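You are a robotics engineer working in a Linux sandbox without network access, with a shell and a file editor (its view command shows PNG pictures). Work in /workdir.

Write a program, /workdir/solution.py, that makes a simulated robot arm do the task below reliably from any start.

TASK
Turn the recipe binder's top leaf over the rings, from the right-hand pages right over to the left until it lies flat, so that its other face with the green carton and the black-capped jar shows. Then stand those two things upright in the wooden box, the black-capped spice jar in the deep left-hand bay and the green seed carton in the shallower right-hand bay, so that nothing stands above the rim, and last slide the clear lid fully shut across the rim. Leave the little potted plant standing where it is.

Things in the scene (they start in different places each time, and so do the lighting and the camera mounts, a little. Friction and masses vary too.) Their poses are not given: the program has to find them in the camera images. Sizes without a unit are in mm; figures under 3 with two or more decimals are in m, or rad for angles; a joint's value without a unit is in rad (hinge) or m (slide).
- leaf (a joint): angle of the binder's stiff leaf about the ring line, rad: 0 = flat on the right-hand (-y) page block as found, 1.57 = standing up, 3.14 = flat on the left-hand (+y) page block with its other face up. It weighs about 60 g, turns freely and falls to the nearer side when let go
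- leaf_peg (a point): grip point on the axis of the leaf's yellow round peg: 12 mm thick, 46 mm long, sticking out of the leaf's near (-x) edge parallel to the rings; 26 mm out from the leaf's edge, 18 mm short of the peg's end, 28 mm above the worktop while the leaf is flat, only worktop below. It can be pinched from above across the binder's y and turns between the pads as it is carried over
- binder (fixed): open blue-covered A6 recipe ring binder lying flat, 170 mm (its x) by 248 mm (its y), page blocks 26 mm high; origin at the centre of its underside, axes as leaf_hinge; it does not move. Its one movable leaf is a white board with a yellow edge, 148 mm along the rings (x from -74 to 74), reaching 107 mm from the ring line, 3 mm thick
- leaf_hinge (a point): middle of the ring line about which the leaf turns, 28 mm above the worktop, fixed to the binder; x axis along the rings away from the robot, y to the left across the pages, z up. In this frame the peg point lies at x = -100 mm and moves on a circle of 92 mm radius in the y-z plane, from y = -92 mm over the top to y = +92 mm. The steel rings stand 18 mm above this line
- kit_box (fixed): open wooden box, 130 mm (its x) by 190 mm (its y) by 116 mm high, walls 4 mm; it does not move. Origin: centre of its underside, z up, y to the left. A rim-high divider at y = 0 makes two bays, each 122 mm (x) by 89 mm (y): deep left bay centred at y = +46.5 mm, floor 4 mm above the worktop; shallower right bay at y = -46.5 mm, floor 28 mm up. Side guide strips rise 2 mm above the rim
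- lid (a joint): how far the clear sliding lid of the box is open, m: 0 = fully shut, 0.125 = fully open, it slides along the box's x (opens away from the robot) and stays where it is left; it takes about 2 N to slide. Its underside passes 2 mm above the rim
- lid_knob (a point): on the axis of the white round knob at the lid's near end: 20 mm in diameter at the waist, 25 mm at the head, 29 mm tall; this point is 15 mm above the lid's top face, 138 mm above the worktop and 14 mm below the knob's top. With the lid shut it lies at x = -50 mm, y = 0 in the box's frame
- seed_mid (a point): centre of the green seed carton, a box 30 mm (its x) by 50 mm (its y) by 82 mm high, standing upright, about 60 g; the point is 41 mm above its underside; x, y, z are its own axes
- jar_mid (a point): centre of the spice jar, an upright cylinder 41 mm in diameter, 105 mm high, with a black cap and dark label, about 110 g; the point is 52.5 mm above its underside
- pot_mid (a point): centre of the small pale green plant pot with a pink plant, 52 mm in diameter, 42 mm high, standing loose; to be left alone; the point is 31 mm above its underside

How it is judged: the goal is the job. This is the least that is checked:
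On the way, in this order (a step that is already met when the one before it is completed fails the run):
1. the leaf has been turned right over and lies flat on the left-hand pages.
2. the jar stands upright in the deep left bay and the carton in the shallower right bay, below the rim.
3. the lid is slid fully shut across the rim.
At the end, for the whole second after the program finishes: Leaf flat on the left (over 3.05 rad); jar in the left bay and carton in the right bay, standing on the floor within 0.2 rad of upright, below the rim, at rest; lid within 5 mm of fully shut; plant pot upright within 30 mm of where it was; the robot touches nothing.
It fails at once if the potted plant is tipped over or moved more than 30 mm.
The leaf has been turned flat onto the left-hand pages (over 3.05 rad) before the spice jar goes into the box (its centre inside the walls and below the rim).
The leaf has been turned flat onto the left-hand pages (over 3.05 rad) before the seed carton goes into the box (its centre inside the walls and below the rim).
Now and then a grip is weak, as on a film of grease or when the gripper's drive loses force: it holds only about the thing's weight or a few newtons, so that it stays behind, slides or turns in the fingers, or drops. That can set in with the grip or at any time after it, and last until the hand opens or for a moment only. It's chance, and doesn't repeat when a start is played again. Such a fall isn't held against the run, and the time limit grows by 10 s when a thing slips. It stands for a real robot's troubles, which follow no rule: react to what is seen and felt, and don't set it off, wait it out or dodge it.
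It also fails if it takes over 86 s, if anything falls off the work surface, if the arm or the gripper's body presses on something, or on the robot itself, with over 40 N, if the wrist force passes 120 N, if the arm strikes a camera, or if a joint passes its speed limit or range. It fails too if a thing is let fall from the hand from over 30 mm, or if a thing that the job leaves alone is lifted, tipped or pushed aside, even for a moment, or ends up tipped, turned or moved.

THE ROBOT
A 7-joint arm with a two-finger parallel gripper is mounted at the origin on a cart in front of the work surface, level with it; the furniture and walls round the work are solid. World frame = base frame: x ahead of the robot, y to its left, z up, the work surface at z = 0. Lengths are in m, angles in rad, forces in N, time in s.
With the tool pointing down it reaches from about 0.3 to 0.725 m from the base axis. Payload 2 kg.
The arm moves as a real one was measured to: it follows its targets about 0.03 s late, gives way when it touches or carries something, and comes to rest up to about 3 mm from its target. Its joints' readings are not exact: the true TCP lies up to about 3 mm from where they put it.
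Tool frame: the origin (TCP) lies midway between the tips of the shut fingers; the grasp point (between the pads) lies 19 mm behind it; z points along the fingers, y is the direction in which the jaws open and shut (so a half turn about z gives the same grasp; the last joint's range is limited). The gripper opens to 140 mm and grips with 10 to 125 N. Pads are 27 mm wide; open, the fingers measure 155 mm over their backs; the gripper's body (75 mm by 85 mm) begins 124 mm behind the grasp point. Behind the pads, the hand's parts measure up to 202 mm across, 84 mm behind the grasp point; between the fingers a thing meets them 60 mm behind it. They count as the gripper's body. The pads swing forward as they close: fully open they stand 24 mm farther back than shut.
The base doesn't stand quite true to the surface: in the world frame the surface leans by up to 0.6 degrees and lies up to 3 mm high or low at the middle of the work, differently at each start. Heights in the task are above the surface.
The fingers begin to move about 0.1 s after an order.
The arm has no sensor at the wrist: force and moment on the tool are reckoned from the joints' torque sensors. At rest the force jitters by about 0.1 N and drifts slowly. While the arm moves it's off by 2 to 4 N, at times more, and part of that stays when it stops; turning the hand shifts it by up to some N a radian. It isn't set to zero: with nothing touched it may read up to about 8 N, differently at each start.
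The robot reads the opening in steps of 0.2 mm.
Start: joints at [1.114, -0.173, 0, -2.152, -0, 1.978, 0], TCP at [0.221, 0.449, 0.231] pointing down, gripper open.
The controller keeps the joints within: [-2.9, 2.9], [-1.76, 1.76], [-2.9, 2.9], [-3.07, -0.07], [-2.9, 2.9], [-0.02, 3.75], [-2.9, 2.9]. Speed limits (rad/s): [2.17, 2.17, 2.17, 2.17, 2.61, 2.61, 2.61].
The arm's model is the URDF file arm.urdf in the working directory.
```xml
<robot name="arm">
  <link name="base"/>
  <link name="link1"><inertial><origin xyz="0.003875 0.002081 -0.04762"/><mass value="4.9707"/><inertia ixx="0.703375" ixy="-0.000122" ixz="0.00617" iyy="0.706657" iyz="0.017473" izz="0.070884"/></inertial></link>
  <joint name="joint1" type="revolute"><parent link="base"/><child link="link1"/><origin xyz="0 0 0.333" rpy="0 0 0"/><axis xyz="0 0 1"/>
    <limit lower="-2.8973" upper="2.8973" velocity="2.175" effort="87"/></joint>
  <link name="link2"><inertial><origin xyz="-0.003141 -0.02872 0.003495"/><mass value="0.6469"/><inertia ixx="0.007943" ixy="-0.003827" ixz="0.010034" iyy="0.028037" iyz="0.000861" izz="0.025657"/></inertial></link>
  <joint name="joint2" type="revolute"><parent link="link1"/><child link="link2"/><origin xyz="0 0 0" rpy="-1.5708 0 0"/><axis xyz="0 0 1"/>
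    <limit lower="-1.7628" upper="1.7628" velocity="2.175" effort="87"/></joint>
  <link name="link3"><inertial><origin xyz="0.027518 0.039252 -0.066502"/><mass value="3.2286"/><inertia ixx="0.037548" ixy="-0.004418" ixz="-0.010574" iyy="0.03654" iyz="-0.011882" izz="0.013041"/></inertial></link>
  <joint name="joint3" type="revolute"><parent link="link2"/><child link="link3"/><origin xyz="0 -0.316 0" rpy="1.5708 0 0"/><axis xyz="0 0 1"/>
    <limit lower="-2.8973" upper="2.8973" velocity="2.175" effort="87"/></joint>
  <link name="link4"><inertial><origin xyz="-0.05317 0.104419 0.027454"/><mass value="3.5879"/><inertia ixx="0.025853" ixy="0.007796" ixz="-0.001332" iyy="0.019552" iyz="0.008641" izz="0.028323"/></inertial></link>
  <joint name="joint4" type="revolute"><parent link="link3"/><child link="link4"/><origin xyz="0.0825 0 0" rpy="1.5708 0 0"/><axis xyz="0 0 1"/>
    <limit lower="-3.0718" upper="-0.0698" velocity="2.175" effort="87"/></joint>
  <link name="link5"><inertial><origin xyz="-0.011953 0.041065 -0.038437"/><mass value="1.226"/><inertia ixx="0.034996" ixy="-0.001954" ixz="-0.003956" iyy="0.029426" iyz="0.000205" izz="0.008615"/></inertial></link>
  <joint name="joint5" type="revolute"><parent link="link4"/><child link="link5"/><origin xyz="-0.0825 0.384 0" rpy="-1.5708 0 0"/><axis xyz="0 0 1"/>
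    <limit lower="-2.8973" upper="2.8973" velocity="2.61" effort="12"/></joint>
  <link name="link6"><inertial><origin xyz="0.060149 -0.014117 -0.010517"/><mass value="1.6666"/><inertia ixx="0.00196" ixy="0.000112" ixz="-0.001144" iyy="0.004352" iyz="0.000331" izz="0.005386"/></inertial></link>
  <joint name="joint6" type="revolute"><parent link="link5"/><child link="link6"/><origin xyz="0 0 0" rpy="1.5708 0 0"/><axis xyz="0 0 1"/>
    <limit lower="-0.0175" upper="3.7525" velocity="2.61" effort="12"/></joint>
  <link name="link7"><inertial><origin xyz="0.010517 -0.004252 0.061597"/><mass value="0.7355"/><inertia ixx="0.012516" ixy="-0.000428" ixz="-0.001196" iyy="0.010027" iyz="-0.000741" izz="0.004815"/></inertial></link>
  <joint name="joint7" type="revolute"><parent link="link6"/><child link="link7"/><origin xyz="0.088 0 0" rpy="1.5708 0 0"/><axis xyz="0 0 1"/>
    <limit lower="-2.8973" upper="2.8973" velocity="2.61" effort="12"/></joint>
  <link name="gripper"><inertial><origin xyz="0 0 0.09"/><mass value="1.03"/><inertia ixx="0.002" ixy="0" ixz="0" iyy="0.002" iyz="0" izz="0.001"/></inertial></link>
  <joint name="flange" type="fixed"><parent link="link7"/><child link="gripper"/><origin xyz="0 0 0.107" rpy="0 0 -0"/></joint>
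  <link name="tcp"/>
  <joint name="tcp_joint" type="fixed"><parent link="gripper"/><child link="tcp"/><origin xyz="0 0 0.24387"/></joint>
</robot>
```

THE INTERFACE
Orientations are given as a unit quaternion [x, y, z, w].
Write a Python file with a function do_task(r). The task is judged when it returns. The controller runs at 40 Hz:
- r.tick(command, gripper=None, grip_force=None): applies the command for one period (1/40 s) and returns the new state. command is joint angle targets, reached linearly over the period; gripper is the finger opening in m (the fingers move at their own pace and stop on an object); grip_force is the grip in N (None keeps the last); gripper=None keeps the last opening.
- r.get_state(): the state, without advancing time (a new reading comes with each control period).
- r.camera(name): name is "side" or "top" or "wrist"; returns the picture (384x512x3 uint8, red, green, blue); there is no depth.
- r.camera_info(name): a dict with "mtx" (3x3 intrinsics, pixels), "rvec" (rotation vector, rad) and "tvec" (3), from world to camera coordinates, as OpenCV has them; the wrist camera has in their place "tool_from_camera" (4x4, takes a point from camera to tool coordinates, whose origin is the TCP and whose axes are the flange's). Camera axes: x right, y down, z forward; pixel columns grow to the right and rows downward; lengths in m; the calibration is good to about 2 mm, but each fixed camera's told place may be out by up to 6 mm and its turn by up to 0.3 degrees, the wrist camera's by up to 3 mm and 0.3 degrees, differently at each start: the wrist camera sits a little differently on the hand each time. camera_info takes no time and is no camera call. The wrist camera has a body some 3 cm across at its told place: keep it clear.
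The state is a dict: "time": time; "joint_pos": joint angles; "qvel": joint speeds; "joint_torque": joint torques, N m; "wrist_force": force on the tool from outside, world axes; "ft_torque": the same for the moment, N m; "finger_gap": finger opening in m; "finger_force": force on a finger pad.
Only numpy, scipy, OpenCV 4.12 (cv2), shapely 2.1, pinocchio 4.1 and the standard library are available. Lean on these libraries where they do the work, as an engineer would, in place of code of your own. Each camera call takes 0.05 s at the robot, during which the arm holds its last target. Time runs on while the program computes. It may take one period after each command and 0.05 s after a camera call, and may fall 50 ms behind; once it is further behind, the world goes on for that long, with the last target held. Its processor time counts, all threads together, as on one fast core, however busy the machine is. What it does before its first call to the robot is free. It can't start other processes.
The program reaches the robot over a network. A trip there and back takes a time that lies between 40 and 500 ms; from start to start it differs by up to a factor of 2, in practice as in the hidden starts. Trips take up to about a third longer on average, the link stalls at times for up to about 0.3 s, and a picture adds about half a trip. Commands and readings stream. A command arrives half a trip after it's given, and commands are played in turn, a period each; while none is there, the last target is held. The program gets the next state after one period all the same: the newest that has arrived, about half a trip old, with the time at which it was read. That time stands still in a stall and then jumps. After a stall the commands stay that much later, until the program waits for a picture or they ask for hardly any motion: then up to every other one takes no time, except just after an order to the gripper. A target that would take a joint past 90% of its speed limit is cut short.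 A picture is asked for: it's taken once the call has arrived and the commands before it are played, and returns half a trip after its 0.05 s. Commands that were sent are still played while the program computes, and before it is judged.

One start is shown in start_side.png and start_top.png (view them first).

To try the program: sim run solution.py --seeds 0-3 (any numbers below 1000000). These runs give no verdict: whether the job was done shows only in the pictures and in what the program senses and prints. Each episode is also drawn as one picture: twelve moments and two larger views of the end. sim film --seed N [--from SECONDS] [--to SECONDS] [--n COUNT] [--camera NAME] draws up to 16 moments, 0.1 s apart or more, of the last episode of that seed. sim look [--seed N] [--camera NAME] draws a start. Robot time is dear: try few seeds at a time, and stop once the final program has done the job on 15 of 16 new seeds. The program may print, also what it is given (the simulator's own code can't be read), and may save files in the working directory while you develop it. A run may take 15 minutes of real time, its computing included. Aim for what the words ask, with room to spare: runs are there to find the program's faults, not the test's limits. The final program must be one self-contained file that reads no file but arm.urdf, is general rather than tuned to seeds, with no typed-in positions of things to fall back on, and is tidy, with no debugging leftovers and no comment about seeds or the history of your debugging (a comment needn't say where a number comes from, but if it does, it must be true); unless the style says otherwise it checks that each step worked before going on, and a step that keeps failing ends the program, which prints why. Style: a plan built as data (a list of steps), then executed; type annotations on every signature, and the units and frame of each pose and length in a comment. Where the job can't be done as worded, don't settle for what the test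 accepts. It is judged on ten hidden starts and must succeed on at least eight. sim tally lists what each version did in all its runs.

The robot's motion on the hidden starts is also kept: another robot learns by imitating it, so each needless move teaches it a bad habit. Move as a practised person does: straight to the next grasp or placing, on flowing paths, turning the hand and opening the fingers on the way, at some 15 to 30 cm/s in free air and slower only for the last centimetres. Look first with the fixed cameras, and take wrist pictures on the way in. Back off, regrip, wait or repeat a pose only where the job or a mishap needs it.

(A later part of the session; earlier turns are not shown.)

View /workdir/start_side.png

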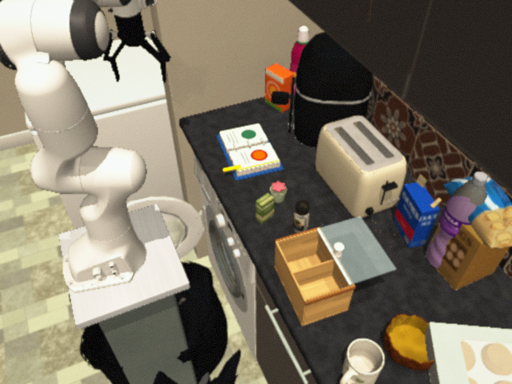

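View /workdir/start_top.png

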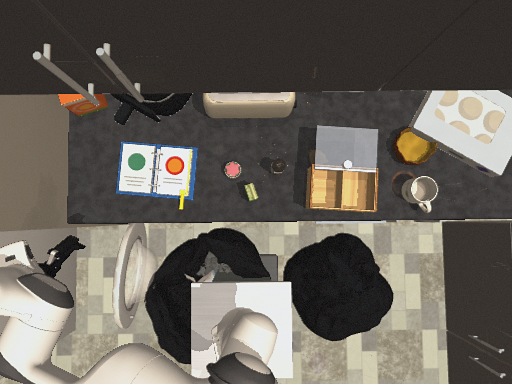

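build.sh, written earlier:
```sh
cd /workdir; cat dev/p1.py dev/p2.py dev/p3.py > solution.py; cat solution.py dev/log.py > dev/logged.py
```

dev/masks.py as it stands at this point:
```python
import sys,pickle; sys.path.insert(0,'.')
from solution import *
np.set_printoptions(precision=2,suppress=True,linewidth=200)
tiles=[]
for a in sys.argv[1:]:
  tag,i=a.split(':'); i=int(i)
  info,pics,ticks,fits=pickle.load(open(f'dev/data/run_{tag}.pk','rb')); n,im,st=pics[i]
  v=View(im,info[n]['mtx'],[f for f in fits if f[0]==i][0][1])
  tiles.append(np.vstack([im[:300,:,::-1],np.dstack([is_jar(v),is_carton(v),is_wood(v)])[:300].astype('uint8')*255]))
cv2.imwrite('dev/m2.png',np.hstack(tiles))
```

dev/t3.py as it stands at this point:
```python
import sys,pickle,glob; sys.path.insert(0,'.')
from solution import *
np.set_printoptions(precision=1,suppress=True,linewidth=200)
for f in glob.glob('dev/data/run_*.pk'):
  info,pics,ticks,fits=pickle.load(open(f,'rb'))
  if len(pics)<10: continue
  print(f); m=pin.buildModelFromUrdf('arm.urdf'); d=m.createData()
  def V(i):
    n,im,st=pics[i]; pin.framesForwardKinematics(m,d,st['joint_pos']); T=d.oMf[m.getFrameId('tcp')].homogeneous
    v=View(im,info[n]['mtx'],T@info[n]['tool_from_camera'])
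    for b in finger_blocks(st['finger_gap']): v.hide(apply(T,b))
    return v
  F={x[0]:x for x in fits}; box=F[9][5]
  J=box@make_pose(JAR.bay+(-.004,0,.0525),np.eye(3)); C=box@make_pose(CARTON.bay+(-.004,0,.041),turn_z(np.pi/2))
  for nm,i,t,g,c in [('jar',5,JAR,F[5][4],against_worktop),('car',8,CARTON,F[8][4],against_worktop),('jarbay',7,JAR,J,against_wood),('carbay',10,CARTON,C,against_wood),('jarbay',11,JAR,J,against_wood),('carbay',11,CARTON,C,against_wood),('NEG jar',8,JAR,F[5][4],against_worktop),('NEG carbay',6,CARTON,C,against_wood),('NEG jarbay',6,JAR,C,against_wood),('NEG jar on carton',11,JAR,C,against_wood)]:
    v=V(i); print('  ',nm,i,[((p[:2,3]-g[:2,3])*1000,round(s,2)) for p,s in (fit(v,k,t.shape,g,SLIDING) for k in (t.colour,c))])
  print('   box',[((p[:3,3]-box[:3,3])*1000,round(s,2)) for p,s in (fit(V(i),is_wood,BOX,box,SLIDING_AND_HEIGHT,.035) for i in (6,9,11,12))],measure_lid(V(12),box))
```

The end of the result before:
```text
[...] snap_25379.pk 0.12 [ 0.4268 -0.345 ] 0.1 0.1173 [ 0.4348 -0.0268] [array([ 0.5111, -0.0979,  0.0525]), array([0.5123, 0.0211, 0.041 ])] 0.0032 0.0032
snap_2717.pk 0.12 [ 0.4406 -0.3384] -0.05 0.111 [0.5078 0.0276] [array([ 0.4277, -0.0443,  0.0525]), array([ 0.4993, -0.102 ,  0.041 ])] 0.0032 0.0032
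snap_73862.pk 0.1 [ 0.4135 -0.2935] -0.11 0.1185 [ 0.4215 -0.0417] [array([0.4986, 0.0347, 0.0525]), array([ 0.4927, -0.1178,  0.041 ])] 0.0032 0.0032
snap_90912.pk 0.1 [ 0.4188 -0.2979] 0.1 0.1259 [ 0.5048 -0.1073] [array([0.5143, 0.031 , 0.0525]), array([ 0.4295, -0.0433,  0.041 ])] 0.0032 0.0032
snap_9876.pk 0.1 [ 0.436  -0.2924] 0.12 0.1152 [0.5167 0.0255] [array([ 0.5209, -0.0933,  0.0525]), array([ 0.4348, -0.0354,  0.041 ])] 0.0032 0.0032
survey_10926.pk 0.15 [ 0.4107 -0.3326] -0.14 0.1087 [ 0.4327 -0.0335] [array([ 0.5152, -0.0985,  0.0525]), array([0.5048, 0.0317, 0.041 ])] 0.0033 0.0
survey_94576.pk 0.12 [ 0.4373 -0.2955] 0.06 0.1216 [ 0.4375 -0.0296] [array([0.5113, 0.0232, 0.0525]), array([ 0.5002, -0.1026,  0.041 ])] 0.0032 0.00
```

```bash
cd /workdir; sed -i 's/0\.099/0.098/g' dev/p1.py; sed -i 's/measure_lid(V(12),box))/measure_lid(V(12),fit(V(12),is_wood,BOX,fit(V(11),is_wood,BOX,box,SLIDING_AND_HEIGHT,.035)[0],SLIDING_AND_HEIGHT,.035)[0]))/' dev/t3.py; sh dev/build.sh; python3 dev/t3.py | grep box
cat > dev/slips.py <<'E'
import sys,pickle,numpy as np
for tag in sys.argv[1:]:
    info,pics,ticks,fits=pickle.load(open(f'dev/data/run_{tag}.pk','rb')); seg=None; out=[]
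    for q,g,f,s in ticks+[(0,1,0,0)]:
        if g is not None:
            if seg:
                a=np.array(seg); k=np.argmax(a[:,2]>1)+3; a=a[k:] if len(a)>k else a[-1:]
                out.append(f"[{a[0,0]:.1f}s gap {a[:,1].min():.1f}-{a[:,1].max():.1f} F {a[:,2].min():.0f}-{a[:,2].max():.0f}]")
            seg=[] if g==0 else None
        if seg is not None: seg.append((s['time'],s['finger_gap']*1000,s['finger_force']))
    print(tag,*out)
E
sim run dev/logged.py --seeds 1,3,4,6,7,8 > dev/out.txt; grep -v -e printed -e ': done' dev/out.txt; python3 dev/slips.py $(awk '/tag/{print $2}' dev/out.txt)
```

```text
   box [(array([-0.6,  0.5,  2.4]), 1.0), (array([-0.1, -0.5,  2.5]), 0.98), (array([-0.2, -0.8,  1.9]), 0.79), (array([ 0.6, -1. , -0.5]), 0.85)] 0.11790556881950079
   box [(array([-0.3,  0.7,  2.3]), 1.0), (array([ 0.1, -0.4,  2.5]), 1.0), (array([-0.5, -0.4,  2. ]), 1.0), (array([-1.3, -1.2,  0.1]), 0.98)] 0.0015132222162062559
   box [(array([-0.7,  0.4,  1.3]), 1.0), (array([ 0. , -0.6,  2.7]), 0.98), (array([-0.9, -0.7,  1.9]), 0.99), (array([-2.9, -1.2, -1.5]), 0.92)] 0.0025034301245563384
   box [(array([-1.2,  0.1,  1.5]), 0.88), (array([-0.3, -0.3,  2.7]), 0.99), (array([-1.4, -0.5,  2.1]), 0.81), (array([-2.7, -1. , -0.3]), 0.94)] 0.002266546395908897
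seed 1: ran (28.52 s)
  peaks (forces smoothed over 0.04 s; joint_speed as a share of its limit): {'wrist_N': 11.27, 'joint_speed': 0.36}
    tag 1604
       lid 0.1169
       lid 0.1179
       lid 0.0026
    The job is done.
       supports [(3, 'iblu', 0.94), (3, 'iyel', 1.0), (4, 'iyel', 1.0), (5, 'ijar', 0.99), (5, 'awor', 0.62), (6, 'iwoo', 1.0), (7, 'ijar', 0.86), (7, 'awoo', 0.95), (8, 'icar', 0.98), (8, 'awor', 0.79), (9, 'iwoo', 0.98), (10, 'icar', 0.54), (10, 'awoo', 0.79), (11, 'iwoo', 0.84), (11, 'ijar', 0.05), (11, 'awoo', 0.96), (11, 'icar', 0.45), (11, 'awoo', 0.98), (12, 'iwoo', 0.92)]
seed 3: ran (29.03 s, 0.06 s of it while the program computed)
  peaks (forces smoothed over 0.04 s; joint_speed as a share of its limit): {'wrist_N': 14.61, 'joint_speed': 0.35}
    tag 11819
       lid 0.1201
       lid 0.1209
       lid 0.0008
    The job is done.
       supports [(3, 'iblu', 0.93), (3, 'iyel', 1.0), (4, 'iyel', 1.0), (5, 'ijar', 0.94), (5, 'awor', 0.46), (6, 'iwoo', 1.0), (7, 'ijar', 0.96), (7, 'awoo', 0.96), (8, 'icar', 0.98), (8, 'awor', 0.99), (9, 'iwoo', 0.97), (10, 'icar', 0.67), (10, 'awoo', 0.7), (11, 'iwoo', 1.0), (11, 'ijar', 1.0), (11, 'awoo', 1.0), (11, 'icar', 0.48), (11, 'awoo', 0.97), (12, 'iwoo', 1.0)]
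seed 4: ran (28.12 s, 0.1 s of it while the program computed)
  peaks (forces smoothed over 0.04 s; joint_speed as a share of its limit): {'wrist_N': 12.49, 'joint_speed': 0.31}
    tag 88062
       lid 0.1201
       lid 0.1232
       lid 0.0029
    The job is done.
       supports [(3, 'iblu', 0.93), (3, 'iyel', 1.0), (4, 'iyel', 1.0), (5, 'ijar', 0.98), (5, 'awor', 0.82), (6, 'iwoo', 0.95), (7, 'ijar', 0.87), (7, 'awoo', 0.97), (8, 'icar', 0.98), (8, 'awor', 0.96), (9, 'iwoo', 1.0), (10, 'icar', 0.54), (10, 'awoo', 0.63), (11, 'iwoo', 0.97), (11, 'ijar', 0.84), (11, 'awoo', 1.0), (11, 'icar', 0.75), (11, 'awoo', 0.9), (12, 'iwoo', 0.9)]
seed 6: ran (28.53 s, 0.05 s of it while the program computed)
  peaks (forces smoothed over 0.04 s; joint_speed as a share of its limit): {'wrist_N': 11.57, 'joint_speed': 0.36}
    tag 23673
       lid 0.1173
       lid 0.1201
       lid 0.0028
    The job is done.
       supports [(3, 'iblu', 0.93), (3, 'iyel', 1.0), (4, 'iyel', 1.0), (5, 'ijar', 0.98), (5, 'awor', 0.91), (6, 'iwoo', 1.0), (7, 'ijar', 0.96), (7, 'awoo', 0.97), (8, 'icar', 0.99), (8, 'awor', 0.99), (9, 'iwoo', 1.0), (10, 'icar', 0.65), (10, 'awoo', 0.54), (11, 'iwoo', 0.99), (11, 'ijar', 0.9), (11, 'awoo', 1.0), (11, 'icar', 0.67), (11, 'awoo', 0.97), (12, 'iwoo', 0.92)]
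seed 7: ran (27.22 s)
  peaks (forces smoothed over 0.04 s; joint_speed as a share of its limit): {'wrist_N': 13.54, 'joint_speed': 0.35}
    tag 90912
       lid 0.1259
       lid 0.1219
       lid 0.0008
    The job is done.
       supports [(3, 'iblu', 0.93), (3, 'iyel', 1.0), (4, 'iyel', 1.0), (5, 'ijar', 0.88), (5, 'awor', 0.78), (6, 'iwoo', 1.0), (7, 'ijar', 0.88), (7, 'awoo', 0.9), (8, 'icar', 0.99), (8, 'awor', 0.98), (9, 'iwoo', 1.0), (10, 'icar', 0.65), (10, 'awoo', 0.7), (11, 'iwoo', 1.0), (11, 'ijar', 0.84), (11, 'awoo', 1.0), (11, 'icar', 0.42), (11, 'awoo', 0.8), (12, 'iwoo', 1.0)]
seed 8: ran (27.09 s)
  peaks (forces smoothed over 0.04 s; joint_speed as a share of its limit): {'wrist_N': 13.02, 'joint_speed': 0.36}
    tag 2717
       lid 0.1111
       lid 0.1109
       lid 0.0028
    The job is done.
       supports [(3, 'iblu', 0.93), (3, 'iyel', 1.0), (4, 'iyel', 1.0), (5, 'ijar', 0.9), (5, 'awor', 0.52), (6, 'iwoo', 0.97), (7, 'ijar', 0.86), (7, 'awoo', 0.94), (8, 'icar', 1.0), (8, 'awor', 1.0), (9, 'iwoo', 1.0), (10, 'icar', 0.47), (10, 'awoo', 0.62), (11, 'iwoo', 0.91), (11, 'ijar', 1.0), (11, 'awoo', 0.99), (11, 'icar', 0.51), (11, 'awoo', 0.85), (12, 'iwoo', 0.92)]
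seed 1 drawn, picture: /workdir/pics/film_24_1.png
seed 3 drawn, picture: /workdir/pics/film_24_3.png
seed 4 drawn, picture: /workdir/pics/film_24_4.png
seed 6 drawn, picture: /workdir/pics/film_24_6.png
seed 7 drawn, picture: /workdir/pics/film_24_7.png
seed 8 drawn, picture: /workdir/pics/film_24_8.png
6 run
1604 [4.0s gap 10.7-10.7 F 18-21] [10.3s gap 39.4-39.4 F 30-32] [17.9s gap 29.4-29.5 F 30-31] [24.5s gap 23.3-23.3 F 17-18]
11819 [4.2s gap 10.7-10.7 F 17-21] [10.6s gap 39.4-39.4 F 30-31] [18.2s gap 29.5-29.5 F 29-32] [25.0s gap 23.3-23.3 F 18-19]
88062 [4.2s gap 10.9-10.9 F 17-21] [10.4s gap 39.6-39.6 F 30-31] [17.9s gap 29.5-29.5 F 29-36] [24.1s gap 23.3-23.3 F 18-18]
23673 [4.2s gap 10.7-10.9 F 17-21] [10.9s gap 39.4-39.4 F 30-31] [17.9s gap 29.4-29.4 F 30-32] [24.5s gap 23.3-23.3 F 18-19]
90912 [3.8s gap 10.7-10.9 F 17-21] [9.9s gap 39.4-39.4 F 30-31] [17.1s gap 29.5-29.5 F 30-30] [23.4s gap 23.3-23.3 F 19-19]
2717 [3.8s gap 10.7-10.7 F 17-21] [10.2s gap 39.4-39.4 F 30-31] [17.1s gap 29.4-29.5 F 30-32] [23.2s gap 23.3-23.3 F 18-19]
```

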